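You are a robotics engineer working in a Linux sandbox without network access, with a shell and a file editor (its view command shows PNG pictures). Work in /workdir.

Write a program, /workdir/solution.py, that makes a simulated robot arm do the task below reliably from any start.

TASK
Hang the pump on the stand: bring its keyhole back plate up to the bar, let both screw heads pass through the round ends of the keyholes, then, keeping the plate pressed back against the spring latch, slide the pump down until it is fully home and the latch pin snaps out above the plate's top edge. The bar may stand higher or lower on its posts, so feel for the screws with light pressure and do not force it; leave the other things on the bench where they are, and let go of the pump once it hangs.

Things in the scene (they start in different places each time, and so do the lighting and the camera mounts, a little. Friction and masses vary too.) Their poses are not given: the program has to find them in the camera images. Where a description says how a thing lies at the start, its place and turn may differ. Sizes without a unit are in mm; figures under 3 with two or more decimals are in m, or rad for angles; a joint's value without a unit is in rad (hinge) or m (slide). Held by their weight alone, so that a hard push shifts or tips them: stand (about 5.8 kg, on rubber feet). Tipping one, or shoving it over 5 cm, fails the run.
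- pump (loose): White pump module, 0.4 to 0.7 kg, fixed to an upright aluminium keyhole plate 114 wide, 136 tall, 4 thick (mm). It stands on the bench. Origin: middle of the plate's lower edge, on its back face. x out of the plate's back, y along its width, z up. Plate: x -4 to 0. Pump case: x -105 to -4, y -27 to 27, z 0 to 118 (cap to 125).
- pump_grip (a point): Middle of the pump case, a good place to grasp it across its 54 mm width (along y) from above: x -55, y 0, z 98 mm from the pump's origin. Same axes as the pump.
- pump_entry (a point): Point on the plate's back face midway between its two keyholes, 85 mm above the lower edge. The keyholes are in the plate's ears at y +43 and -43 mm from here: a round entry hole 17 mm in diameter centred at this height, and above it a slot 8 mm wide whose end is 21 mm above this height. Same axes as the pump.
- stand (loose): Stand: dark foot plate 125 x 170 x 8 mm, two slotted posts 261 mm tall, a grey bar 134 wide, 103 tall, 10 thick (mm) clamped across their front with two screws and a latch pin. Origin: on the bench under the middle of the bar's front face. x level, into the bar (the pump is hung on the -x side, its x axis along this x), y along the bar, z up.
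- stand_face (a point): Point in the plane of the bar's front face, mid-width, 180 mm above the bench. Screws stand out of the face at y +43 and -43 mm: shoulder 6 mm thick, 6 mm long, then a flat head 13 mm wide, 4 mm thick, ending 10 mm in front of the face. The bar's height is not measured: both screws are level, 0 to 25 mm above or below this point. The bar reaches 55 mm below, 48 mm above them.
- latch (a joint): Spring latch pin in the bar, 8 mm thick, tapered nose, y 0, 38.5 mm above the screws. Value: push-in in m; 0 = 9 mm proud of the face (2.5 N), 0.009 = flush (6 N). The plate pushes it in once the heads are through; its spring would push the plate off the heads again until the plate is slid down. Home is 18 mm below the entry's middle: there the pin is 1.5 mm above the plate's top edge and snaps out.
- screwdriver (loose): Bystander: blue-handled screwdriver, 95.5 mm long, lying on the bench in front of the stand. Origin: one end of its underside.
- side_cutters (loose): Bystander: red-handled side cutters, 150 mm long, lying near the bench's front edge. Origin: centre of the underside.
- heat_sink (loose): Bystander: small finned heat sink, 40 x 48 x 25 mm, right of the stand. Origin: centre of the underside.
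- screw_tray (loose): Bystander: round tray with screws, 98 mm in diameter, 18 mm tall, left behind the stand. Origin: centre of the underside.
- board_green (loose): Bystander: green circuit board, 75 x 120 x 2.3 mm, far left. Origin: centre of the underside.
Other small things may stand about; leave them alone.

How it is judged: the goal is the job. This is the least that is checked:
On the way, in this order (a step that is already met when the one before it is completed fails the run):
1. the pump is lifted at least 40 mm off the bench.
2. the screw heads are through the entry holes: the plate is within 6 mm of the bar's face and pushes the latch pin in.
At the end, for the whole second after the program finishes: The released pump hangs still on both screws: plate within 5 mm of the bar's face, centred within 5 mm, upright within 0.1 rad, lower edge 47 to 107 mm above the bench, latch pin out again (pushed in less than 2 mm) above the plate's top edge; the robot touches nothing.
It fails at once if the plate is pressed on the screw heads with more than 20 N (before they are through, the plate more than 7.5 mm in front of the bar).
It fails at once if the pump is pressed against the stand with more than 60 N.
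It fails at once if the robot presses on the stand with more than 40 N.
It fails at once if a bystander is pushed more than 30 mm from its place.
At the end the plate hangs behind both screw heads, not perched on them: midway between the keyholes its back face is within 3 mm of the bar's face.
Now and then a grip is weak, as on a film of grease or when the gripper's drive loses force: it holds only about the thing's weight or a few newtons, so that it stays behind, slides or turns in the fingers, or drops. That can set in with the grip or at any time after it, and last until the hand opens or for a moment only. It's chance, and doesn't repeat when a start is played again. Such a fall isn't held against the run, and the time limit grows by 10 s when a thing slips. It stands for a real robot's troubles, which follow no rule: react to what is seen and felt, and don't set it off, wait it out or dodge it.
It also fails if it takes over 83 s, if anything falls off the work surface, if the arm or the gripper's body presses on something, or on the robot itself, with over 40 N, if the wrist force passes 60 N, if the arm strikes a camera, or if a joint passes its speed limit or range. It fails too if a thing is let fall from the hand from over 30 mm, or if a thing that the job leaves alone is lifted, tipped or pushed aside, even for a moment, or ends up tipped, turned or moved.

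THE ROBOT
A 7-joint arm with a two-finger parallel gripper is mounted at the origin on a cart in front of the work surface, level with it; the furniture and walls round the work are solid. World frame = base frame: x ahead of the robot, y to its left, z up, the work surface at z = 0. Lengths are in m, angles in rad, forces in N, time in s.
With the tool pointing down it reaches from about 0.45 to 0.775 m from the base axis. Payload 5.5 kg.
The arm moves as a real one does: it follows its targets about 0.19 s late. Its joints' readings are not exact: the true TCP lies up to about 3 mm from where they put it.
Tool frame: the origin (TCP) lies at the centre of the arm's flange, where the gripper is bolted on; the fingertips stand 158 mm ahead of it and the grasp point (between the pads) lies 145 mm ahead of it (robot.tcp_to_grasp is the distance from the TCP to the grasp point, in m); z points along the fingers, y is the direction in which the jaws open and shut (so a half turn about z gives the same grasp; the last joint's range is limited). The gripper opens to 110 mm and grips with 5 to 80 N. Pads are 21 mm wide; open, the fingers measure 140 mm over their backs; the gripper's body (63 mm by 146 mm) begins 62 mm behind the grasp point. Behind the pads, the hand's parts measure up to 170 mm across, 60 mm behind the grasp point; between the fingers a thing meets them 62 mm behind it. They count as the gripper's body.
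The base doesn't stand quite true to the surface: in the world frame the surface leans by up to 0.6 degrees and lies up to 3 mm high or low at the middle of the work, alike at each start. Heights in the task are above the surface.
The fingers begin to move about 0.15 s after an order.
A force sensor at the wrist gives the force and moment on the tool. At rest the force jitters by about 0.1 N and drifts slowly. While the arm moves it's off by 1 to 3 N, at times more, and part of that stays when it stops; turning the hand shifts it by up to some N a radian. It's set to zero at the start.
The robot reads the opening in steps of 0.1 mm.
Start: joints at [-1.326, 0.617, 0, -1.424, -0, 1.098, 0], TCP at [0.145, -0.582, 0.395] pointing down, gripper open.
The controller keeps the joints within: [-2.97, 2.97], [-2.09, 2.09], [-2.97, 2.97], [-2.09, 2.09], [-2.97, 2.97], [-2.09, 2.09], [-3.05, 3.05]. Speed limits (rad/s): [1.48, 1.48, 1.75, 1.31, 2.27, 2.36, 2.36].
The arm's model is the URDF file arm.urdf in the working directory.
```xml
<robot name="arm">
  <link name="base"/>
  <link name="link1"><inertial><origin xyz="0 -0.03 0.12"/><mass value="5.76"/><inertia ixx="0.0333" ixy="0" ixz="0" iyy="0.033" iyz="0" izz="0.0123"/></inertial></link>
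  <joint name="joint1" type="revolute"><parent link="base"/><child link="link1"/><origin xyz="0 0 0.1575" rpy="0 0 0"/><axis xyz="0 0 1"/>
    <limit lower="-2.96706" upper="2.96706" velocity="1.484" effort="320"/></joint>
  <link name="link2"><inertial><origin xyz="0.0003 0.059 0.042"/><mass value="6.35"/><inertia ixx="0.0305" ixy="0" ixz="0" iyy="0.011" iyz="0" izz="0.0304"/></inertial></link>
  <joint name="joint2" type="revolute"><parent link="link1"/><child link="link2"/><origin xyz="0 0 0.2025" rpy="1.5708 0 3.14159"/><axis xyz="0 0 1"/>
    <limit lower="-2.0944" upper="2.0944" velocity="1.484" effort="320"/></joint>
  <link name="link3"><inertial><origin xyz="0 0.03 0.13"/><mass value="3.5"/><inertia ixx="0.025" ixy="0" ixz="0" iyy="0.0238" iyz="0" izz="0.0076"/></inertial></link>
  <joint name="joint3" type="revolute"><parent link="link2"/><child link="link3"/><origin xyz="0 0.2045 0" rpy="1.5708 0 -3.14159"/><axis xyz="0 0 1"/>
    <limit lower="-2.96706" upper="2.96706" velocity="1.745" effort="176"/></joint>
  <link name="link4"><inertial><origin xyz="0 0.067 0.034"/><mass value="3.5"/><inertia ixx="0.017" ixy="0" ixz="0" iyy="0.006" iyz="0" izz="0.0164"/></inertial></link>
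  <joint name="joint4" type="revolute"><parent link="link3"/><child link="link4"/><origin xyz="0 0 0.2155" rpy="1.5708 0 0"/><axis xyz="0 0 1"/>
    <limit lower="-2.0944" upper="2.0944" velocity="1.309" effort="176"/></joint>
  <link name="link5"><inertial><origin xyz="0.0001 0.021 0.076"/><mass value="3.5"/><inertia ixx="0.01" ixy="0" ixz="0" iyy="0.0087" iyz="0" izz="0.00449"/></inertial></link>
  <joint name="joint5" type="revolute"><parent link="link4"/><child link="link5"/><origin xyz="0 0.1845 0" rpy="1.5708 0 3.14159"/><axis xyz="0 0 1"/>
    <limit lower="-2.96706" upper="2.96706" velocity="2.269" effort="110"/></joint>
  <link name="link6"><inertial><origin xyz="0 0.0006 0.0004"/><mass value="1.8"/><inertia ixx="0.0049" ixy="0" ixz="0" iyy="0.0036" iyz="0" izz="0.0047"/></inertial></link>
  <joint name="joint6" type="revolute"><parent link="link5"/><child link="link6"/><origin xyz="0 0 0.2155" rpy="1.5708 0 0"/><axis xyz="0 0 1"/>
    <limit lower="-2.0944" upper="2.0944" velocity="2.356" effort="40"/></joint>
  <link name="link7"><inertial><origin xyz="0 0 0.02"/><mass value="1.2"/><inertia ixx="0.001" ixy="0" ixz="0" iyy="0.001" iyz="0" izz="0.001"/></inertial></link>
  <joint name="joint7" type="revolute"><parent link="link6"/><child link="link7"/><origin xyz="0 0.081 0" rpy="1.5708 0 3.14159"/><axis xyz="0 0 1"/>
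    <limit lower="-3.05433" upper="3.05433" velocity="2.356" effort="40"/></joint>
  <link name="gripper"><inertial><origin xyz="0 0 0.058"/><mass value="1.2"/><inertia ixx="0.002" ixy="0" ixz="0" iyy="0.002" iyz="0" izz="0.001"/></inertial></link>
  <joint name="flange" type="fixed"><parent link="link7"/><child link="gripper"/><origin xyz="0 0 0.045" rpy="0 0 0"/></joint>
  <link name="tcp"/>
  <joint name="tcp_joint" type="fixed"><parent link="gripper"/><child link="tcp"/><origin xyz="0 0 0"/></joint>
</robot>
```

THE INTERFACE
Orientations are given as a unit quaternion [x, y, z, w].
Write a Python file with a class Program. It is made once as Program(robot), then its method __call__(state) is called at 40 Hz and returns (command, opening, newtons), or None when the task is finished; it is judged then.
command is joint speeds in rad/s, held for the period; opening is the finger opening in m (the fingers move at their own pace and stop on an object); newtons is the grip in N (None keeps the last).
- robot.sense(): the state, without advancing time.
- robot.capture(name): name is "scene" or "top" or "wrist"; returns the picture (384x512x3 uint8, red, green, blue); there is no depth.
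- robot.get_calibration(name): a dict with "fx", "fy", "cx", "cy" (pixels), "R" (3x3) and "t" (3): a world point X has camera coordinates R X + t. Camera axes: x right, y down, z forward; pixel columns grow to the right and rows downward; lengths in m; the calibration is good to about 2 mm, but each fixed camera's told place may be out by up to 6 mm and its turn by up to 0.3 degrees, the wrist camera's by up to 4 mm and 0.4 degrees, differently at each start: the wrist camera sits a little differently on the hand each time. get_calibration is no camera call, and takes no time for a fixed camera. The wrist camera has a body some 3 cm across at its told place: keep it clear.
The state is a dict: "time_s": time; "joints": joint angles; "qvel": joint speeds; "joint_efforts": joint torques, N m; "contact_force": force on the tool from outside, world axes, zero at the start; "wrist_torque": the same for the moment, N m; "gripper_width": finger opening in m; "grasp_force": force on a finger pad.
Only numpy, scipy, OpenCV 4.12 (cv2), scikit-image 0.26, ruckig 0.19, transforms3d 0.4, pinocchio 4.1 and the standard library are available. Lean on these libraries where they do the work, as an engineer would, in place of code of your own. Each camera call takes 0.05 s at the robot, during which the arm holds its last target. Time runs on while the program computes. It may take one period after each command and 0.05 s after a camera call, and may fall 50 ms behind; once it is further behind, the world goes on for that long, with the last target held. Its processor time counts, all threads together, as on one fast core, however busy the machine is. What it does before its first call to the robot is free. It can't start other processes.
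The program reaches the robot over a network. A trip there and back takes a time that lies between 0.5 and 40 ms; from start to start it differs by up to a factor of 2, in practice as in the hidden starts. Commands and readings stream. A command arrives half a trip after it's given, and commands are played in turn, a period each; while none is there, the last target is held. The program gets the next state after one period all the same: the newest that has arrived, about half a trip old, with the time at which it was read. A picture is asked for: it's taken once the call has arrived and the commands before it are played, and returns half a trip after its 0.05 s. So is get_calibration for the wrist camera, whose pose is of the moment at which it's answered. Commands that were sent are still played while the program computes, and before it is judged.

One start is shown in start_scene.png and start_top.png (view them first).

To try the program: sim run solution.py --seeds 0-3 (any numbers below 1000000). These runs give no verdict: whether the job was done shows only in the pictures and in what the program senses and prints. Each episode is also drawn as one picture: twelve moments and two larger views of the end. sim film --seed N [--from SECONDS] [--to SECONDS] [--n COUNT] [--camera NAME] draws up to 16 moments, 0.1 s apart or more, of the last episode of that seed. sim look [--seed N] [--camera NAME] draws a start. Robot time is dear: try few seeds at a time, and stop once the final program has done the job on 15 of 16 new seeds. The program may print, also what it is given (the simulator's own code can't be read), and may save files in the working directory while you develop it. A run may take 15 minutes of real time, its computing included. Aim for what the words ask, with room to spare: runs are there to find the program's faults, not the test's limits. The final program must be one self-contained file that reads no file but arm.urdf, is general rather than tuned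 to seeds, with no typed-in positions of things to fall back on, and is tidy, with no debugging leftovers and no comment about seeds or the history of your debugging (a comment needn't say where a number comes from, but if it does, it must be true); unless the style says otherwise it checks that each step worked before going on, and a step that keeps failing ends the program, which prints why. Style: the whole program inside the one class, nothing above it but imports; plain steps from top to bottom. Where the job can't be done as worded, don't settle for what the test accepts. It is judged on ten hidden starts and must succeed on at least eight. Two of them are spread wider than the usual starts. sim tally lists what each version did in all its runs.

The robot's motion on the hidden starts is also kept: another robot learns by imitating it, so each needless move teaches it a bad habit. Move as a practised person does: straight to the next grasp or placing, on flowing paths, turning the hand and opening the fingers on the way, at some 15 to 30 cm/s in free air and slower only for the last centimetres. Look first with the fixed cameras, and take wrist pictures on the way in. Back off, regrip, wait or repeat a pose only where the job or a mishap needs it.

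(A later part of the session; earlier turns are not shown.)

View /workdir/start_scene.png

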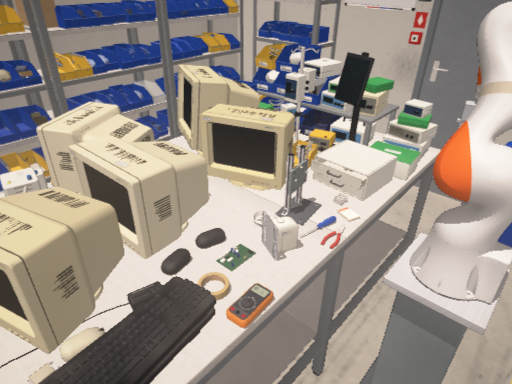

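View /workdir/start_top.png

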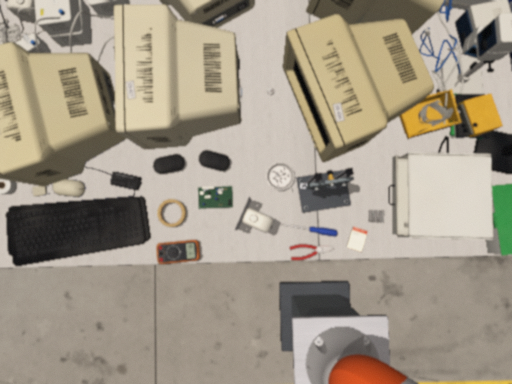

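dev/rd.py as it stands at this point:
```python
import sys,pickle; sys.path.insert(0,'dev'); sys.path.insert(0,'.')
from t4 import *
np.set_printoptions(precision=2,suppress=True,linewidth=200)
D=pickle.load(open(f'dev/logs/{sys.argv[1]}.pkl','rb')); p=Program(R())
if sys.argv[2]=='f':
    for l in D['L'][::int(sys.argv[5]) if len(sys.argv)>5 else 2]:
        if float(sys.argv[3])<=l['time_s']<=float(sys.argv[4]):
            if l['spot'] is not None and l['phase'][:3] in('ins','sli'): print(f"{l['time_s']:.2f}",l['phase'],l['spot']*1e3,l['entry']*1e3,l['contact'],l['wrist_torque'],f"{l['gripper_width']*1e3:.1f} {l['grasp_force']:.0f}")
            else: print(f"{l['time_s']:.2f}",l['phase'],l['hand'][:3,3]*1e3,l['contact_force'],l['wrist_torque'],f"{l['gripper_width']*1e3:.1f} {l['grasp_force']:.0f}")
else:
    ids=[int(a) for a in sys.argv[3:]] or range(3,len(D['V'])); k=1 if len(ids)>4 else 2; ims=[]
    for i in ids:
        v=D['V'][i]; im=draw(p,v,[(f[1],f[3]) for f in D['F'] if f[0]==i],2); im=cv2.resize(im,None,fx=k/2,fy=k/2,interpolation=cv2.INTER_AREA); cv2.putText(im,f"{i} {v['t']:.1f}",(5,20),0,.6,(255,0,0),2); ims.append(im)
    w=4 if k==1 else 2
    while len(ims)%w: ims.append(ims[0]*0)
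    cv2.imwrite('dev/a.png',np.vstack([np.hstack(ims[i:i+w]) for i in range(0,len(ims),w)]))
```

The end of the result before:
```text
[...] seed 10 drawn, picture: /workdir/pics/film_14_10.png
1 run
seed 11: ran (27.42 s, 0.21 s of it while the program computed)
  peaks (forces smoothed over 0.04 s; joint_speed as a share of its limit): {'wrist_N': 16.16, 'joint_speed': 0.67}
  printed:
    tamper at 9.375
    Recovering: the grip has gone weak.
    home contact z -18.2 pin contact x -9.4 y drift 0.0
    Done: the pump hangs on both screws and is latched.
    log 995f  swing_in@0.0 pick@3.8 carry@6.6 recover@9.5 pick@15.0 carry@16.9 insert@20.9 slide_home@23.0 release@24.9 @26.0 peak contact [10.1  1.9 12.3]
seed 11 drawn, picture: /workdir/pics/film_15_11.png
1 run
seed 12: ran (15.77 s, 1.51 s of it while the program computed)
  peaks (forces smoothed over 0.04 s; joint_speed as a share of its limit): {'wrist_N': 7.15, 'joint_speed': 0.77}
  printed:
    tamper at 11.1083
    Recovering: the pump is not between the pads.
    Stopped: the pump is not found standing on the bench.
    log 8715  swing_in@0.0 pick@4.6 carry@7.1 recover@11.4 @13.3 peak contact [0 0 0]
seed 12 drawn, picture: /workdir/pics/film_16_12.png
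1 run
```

```bash
cd /workdir; python dev/rd.py 4013 p; cp dev/a.png dev/b.png; python dev/rd.py 8715 p 9 10 11 12 || python dev/rd.py 8715 p; python - <<'E'
import sys; sys.argv=['','4013','f','13.8','19.2','4']; sys.path.insert(0,'dev')
from rd import *
for f in D['F']:
    if f[0]>2: c=p.coordinates(f[3],0); print(f[0],f[1],c[:3]*1e3,np.degrees(c[3:]),round(f[4],2))
E
```

View /workdir/dev/b.png

View /workdir/dev/a.png

```text
13.84 carry/follow [516.35  38.8  166.06] [ 0.39 -0.61 -5.91] [ 0.05  0.43 -0.01] 53.3 60
13.94 carry/follow [517.96  38.39 166.08] [-0.08 -0.07 -5.52] [ 0.05  0.43 -0.01] 53.3 60
14.04 carry/follow [519.41  38.11 166.12] [-0.29 -0.38 -5.82] [ 0.06  0.43 -0.01] 53.3 60
14.14 insert/press [-14.82   0.     0.  ] [-15.42  -0.01  -0.32] [-4.75 -0.06  0.41] [0.27 1.56 0.26] 53.3 60
14.32 insert/glide [-13.   0.   0.] [-14.95  -0.03  -0.51] [-5.1   0.81 -0.72] [0.36 1.64 0.32] 53.3 60
14.43 insert/glide [-13.   0.   2.] [-15.02  -0.05  -0.53] [-6.76  0.64 -0.5 ] [0.41 1.91 0.38] 53.3 60
14.61 insert/glide [-13.41   0.     2.5 ] [-14.77  -0.13   0.43] [-11.2   -0.2   -2.86] [0.37 3.03 0.44] 53.3 60
14.71 insert/glide [-13.   0.   1.] [-15.13  -0.19   1.15] [-10.84  -0.04  -2.53] [0.4  2.91 0.42] 53.3 60
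14.81 insert/glide [-13.   0.  -1.] [-14.97  -0.2    1.19] [-14.01   0.27  -0.67] [0.56 3.36 0.48] 53.3 60
14.91 insert/press [-14.08   0.    -2.5 ] [-14.68  -0.16   0.34] [-13.82   0.09   1.03] [0.58 3.26 0.53] 53.3 60
15.10 insert/glide [-13.     0.31  -2.19] [-13.82  -0.1   -1.83] [ 1.57  0.06 -0.78] [ 0.03  0.45 -0.01] 53.3 60
15.20 insert/glide [-13.     1.56  -0.94] [-13.83  -0.05  -2.32] [ 0.99  0.11 -0.19] [ 0.04  0.45 -0.01] 53.3 60
15.30 insert/press [-12.8   2.5   0. ] [-13.53   0.29  -2.19] [ 0.91 -0.06 -0.61] [ 0.03  0.43 -0.01] 53.3 60
15.40 insert/press [-12.     2.49   0.  ] [-13.39   1.08  -1.48] [ 1.35 -2.12 -4.09] [-0.53  0.77 -0.2 ] 53.3 60
15.50 insert/press [-11.2    2.38   0.  ] [-13.36   1.41  -1.05] [ 0.85 -5.74 -8.49] [-1.31  1.34 -0.43] 53.3 60
15.60 insert/press [-10.4    2.22   0.  ] [-13.06   1.58  -0.95] [-0.87 -6.37 -9.7 ] [-1.35  1.81 -0.39] 53.3 60
15.70 insert/press [-9.6   2.05  0.  ] [-12.44   1.58  -0.89] [ -1.2   -6.7  -10.61] [-1.41  1.92 -0.4 ] 53.3 60
15.80 insert/press [-8.8   1.88  0.  ] [-11.72   1.44  -0.88] [ -0.92  -6.64 -11.33] [-1.44  1.95 -0.4 ] 53.3 60
15.90 insert/press [-8.    1.73  0.  ] [-11.01   1.41  -0.92] [ -3.1   -5.69 -11.12] [-1.2   2.14 -0.35] 53.3 60
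16.00 insert/press [-7.2   1.61  0.  ] [-10.22   1.3   -0.88] [-2.92 -4.78 -9.85] [-0.96  2.03 -0.29] 53.3 60
16.10 insert/press [-6.4   1.51  0.  ] [-9.39  1.22 -0.85] [-2.94 -3.98 -8.81] [-0.74  1.91 -0.21] 53.3 60
16.28 insert/glide [-9.32  1.49  0.  ] [-8.6   1.25 -0.87] [-8.05 -1.99 -4.01] [-0.06  2.78  0.15] 53.3 60
16.38 insert/glide [-11.16   1.49   0.  ] [-8.98  1.24 -0.79] [-3.13 -1.75 -7.44] [-0.31  1.87 -0.04] 53.3 60
16.48 insert/glide [-13.     1.49   0.  ] [-9.75  1.08 -0.68] [  1.13  -2.83 -10.25] [-0.8   1.21 -0.32] 53.3 60
16.58 insert/glide [-13.    -0.51   0.  ] [-11.25   0.99  -0.71] [  2.31  -3.27 -12.25] [-1.02  1.22 -0.38] 53.3 60
16.68 insert/glide [-13.   -2.5   0. ] [-12.53   0.64  -0.68] [  2.6   -0.79 -11.36] [-0.5   1.05 -0.15] 53.3 60
16.78 insert/press [-12.2   -2.47   0.  ] [-13.22  -0.23  -0.61] [  1.41   2.75 -10.24] [0.13 1.09 0.13] 53.3 60
16.88 insert/press [-11.4   -2.34   0.  ] [-13.35  -1.25  -0.61] [  0.97   7.03 -11.25] [1.04 1.1  0.53] 53.3 60
16.98 insert/press [-10.6   -2.12   0.  ] [-13.11  -1.68  -0.64] [ -0.94   8.5  -11.51] [1.38 1.45 0.73] 53.3 60
17.08 insert/press [-9.8 -1.9  0. ] [-12.6   -1.83  -0.73] [ -1.47   8.42 -12.18] [1.32 1.61 0.74] 53.3 60
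17.18 insert/press [-9.   -1.68  0.  ] [-11.92  -1.77  -0.8 ] [ -1.62   8.14 -12.33] [1.28 1.64 0.72] 53.3 60
17.28 insert/press [-8.2  -1.47  0.  ] [-11.17  -1.59  -0.8 ] [ -3.18   7.59 -12.39] [1.19 1.81 0.64] 53.3 60
17.38 insert/press [-7.4 -1.3  0. ] [-10.43  -1.48  -0.83] [ -3.26   6.19 -11.12] [1.03 1.82 0.54] 53.3 60
17.48 insert/press [-6.6  -1.17  0.  ] [-9.59 -1.38 -0.79] [ -3.2    5.04 -10.19] [0.85 1.76 0.44] 53.3 60
17.58 insert/press [-8.18 -1.09  0.  ] [-8.78 -1.3  -0.76] [-6.54  3.33 -5.82] [0.78 2.29 0.46] 53.3 60
17.77 insert/glide [-10.11  -1.09   0.  ] [-8.62 -1.2  -0.83] [-6.35  1.78 -6.  ] [0.51 2.34 0.32] 53.3 60
17.87 insert/glide [-12.04  -1.09   0.  ] [-9.1  -1.13 -0.7 ] [-0.53  2.95 -9.53] [0.36 1.24 0.16] 53.3 60
17.97 insert/glide [-13.    -0.89   0.91] [-10.28  -1.04  -0.63] [  1.9    3.94 -11.42] [0.45 0.98 0.16] 53.3 60
18.07 insert/glide [-13.    -0.5    2.73] [-11.9   -0.99  -0.58] [  4.05   4.68 -14.28] [0.36 0.84 0.19] 53.3 60
18.17 insert/glide [-13.    -0.1    4.55] [-13.05  -0.91   0.08] [  3.63   3.33 -16.39] [0.16 1.04 0.13] 53.3 60
18.27 insert/press [-12.4    0.03   5.  ] [-13.47  -0.69   1.44] [  3.56   1.91 -15.86] [-0.14  1.11  0.02] 53.3 60
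18.37 insert/press [-11.6    0.03   5.  ] [-13.56  -0.48   2.9 ] [  2.82   0.76 -15.43] [-0.35  1.28 -0.06] 53.3 60
18.47 insert/press [-10.8    0.03   5.  ] [-13.47  -0.4    3.54] [ -0.15   0.22 -18.32] [-0.3   1.92 -0.03] 53.3 60
18.57 insert/press [-10.     0.03   5.  ] [-13.17  -0.42   3.68] [ -3.8   -0.53 -17.45] [-0.27  2.59  0.06] 53.3 60
18.75 insert/glide [-13.28   0.03   5.  ] [-12.36  -0.23   3.79] [ -1.84   1.12 -19.01] [-0.17  2.28  0.09] 53.3 60
18.85 insert/glide [-15.2    0.03   5.  ] [-12.81  -0.23   3.95] [  1.53   1.38 -19.5 ] [-0.21  1.67 -0.01] 53.3 60
18.95 insert/glide [-17.12   0.03   5.  ] [-13.88  -0.15   4.16] [-5.59 -0.7  -2.25] [0.02 2.04 0.16] 53.3 60
19.05 insert/glide [-19.04   0.03   5.  ] [-15.01  -0.05   4.62] [1.46 0.31 0.06] [ 0.05  0.36 -0.02] 53.3 60
3 stand [576.12  28.35  -2.6 ] [-10.51   0.     0.  ] 0.52
4 pump [473.92 376.15   0.  ] [-16.04   0.     0.  ] 0.48
5 pump [473.48 375.71   0.  ] [-16.05   0.     0.  ] 0.42
6 pump [473.85 376.23  -2.14] [-15.99  -0.51   0.49] 0.69
7 pump [478.87 367.91  56.71] [-14.93  -0.45   0.74] 0.7
8 pump [534.44 121.15  -1.79] [ 0.52 -0.    0.  ] 0.3
8 pump [540.29 117.22   0.56] [ 0.51 -2.38 -2.18] 0.38
8 pump [516.93 117.72   1.37] [-1.9  0.   0. ] 0.13
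8 pump [518.34 123.51   3.65] [ 0.08 -1.42  2.57] 0.22
8 pump [536.93 102.02  -1.32] [-11.18   0.     0.  ] 0.16
8 pump [543.72 102.92  -0.8 ] [-9.91 -3.16  0.14] 0.19
8 pump [544.12 108.25  -0.72] [-32.9   0.    0. ] 0.06
8 pump [543.69 109.59  -1.38] [-33.48   0.76   0.42] 0.06
8 pump [534.54 121.43  -1.65] [ 0.6 -0.   0. ] 0.3
8 pump [540.12 117.27   0.25] [ 0.55 -2.32 -2.24] 0.37
8 pump [517.91 164.89  -0.19] [-0.31  0.    0.  ] 0.16
8 pump [517.98 164.75   2.02] [-0.48 -0.84  0.79] 0.15
8 pump [555.86 122.68  -2.32] [ 0.12 -0.    0.  ] 0.16
8 pump [551.82 118.03   0.65] [ 1.34 -0.24 -2.09] 0.19
8 pump [510.71  72.54   0.74] [-8.43  0.    0.  ] 0.13
8 pump [512.06  75.96  -0.45] [-9.57  1.84  0.12] 0.14
8 pump [511.3  106.32  -0.58] [-34.18   0.     0.  ] 0.07
8 pump [521.11 107.93  -0.99] [-33.75  -1.37   1.22] 0.09
8 pump [518.35 127.79   0.55] [ 0.61 -0.    0.  ] 0.17
8 pump [518.39 127.     4.03] [ 0.91 -1.74 -0.09] 0.19
8 pump [518.   161.4   -0.34] [-1.39  0.    0.  ] 0.12
8 pump [517.95 156.56   1.48] [ 0.13 -0.95 -2.49] 0.16
8 pump [528.03  65.29   0.66] [-24.37   0.     0.  ] 0.08
8 pump [529.07  65.04   1.39] [-24.04  -0.43   0.09] 0.08
8 pump [534.52 121.51  -1.41] [ 0.56 -0.    0.  ] 0.3
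8 pump [540.06 117.25   0.23] [ 0.52 -2.31 -2.23] 0.37
8 pump [531.45 145.19   0.21] [-27.34   0.     0.  ] 0.05
8 pump [526.85 145.63   1.02] [-27.74   1.52  -1.7 ] 0.05
8 pump [527.3  206.1   -0.02] [ 1.7 -0.   0. ] 0.08
8 pump [517.39 205.32  -1.25] [ 1.32  2.74 -0.22] 0.14
8 pump [560.4  105.61  -1.83] [-12.19   0.     0.  ] 0.09
8 pump [560.55 109.7   -3.03] [-11.87   0.54   1.8 ] 0.09
8 pump [574.96  77.55  -0.78] [-36.39   0.     0.  ] 0.06
8 pump [578.11  77.63  -0.03] [-35.37  -0.85   0.96] 0.08
8 pump [550.96 121.05   3.78] [ 2.33 -0.    0.  ] 0.15
8 pump [548.14 118.08   6.82] [ 1.49  1.14 -0.54] 0.23
8 pump [583.61 171.53  -1.  ] [-4.65  0.    0.  ] 0.07
8 pump [583.24 172.78  -0.52] [-5.17 -0.7   1.01] 0.08
8 pump [500.51  93.66   0.14] [-32.47   0.     0.  ] 0.06
8 pump [495.17  96.69  -3.58] [-31.71   2.23  -0.36] 0.06
8 pump [518.04 132.92   2.03] [ 0.75 -0.    0.  ] 0.17
8 pump [518.31 126.98   3.43] [ 0.93 -1.91 -0.47] 0.18
8 pump [495.58 137.14   0.55] [-32.49   0.     0.  ] 0.11
8 pump [492.84 138.56   1.24] [-32.25   1.86  -0.13] 0.13
8 pump [517.02 205.63   0.74] [ 1.73 -0.    0.  ] 0.14
8 pump [517.77 204.95   2.88] [ 0.96 -2.02  0.59] 0.17
8 pump [553.29  81.22  -0.71] [-30.61   0.     0.  ] 0.05
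8 pump [553.63  80.26   1.74] [-30.71   1.04   0.29] 0.07
8 pump [552.15  87.09  -0.43] [ 1.94 -0.    0.  ] 0.12
8 pump [557.    87.83  -0.65] [ 0.93 -0.61  0.02] 0.16
8 pump [586.44 142.14   2.07] [-24.66   0.     0.  ] 0.05
8 pump [583.81 137.72   4.62] [-26.19   1.06  -0.81] 0.07
8 pump [578.83 181.35  -0.37] [ 6.53 -0.    0.  ] 0.07
8 pump [578.6  182.23  -1.75] [ 7.46  1.07 -0.02] 0.07
9 pump [540.2  117.71   0.53] [ 1.01 -2.36 -2.2 ] 0.38
10 pump [540.   115.47   0.61] [ 0.87 -2.37 -2.19] 0.36
11 pump [539.56 115.17   4.01] [ 0.94 -2.25 -2.31] 0.44
12 pump [531.34 105.02  69.07] [-5.07 -1.11 -1.37] 0.46
13 pump [527.93  54.65  75.84] [-10.43   0.33  -0.05] 0.46
13 bar [575.01  27.5  160.72] [-10.32  -0.37   0.42] 0.58
14 pump [539.12  39.06  75.77] [-10.4   -0.57  -0.07] 0.48
14 bar [575.13  27.72 160.92] [-10.34  -0.41   0.48] 0.57
15 pump [550.47  33.13  75.42] [-10.29  -1.19   0.05] 0.48
15 bar [575.04  27.82 161.01] [-10.33  -0.34   0.43] 0.57
16 pump top [560.8   30.94  74.54] [-10.28  -0.27   0.41] 0.64
17 pump top [561.29  30.82  74.8 ] [-10.27  -0.2    0.41] 0.63
18 pump top [561.52  30.81  74.35] [-10.25  -0.2    0.41] 0.64
19 pump top [567.57  31.01  74.04] [-10.32  -0.18   0.39] 0.61
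20 pump top [567.37  28.56  74.02] [-10.25  -0.18   0.41] 0.61
21 pump top [561.02  30.59  77.4 ] [-10.37  -0.13   0.38] 0.28
21 pump top [569.05  28.97  77.75] [-10.34  -0.77   0.38] 0.63
22 pump [564.47  31.01  79.11] [-10.51  -0.75   0.93] 0.65
22 pump [576.16  27.88  83.18] [-10.39  -5.68   0.3 ] 0.46
22 pump [547.3   33.47  75.33] [-10.32   6.22   0.41] 0.44
22 pump [576.3   28.55  95.15] [-10.24 -14.84   0.36] 0.22
22 pump [538.19  35.28  72.81] [-9.79 16.04  0.42] 0.27
23 pump [476.45 376.78  -3.18] [-16.66   0.     0.  ] 0.55
23 pump [476.85 375.57  -3.31] [-16.64  -0.42  -0.6 ] 0.61
24 pump [476.99 375.45  -3.3 ] [-16.65  -0.42  -0.6 ] 0.59
25 pump [476.81 375.44  -3.31] [-16.65  -0.42  -0.6 ] 0.6
26 pump [476.9  376.23  -2.21] [-16.63  -0.49   0.12] 0.67
27 pump [482.57 366.5   57.26] [-15.32  -0.42   0.57] 0.71
28 pump [534.47  62.93  74.68] [-10.4   -0.31   0.88] 0.67
28 bar [575.01  27.41 160.74] [-10.29  -0.44   0.55] 0.57
29 pump [540.46  44.43  74.49] [-10.4   -0.34   1.04] 0.69
29 bar [575.05  27.6  160.91] [-10.32  -0.36   0.47] 0.6
30 pump [548.73  36.22  74.38] [-10.34  -0.39   0.86] 0.69
30 bar [575.04  27.7  160.97] [-10.35  -0.34   0.47] 0.56
31 pump top [575.37  28.25  74.29] [-10.31  -0.22   0.44] 0.66
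32 pump top [576.78  28.29  56.46] [-10.02  -0.25   0.44] 0.59
32 knob [575.4   27.79 160.48] [-10.33  -0.35   0.47] 0.59
33 pump top [579.18  28.01  55.31] [-10.08  -0.25   0.44] 0.39
33 pump top [578.83  28.02  55.84] [-10.22  -2.99   0.45] 0.58
33 knob [575.05  28.   160.8 ] [-10.33  -0.35   0.47] 0.58
```

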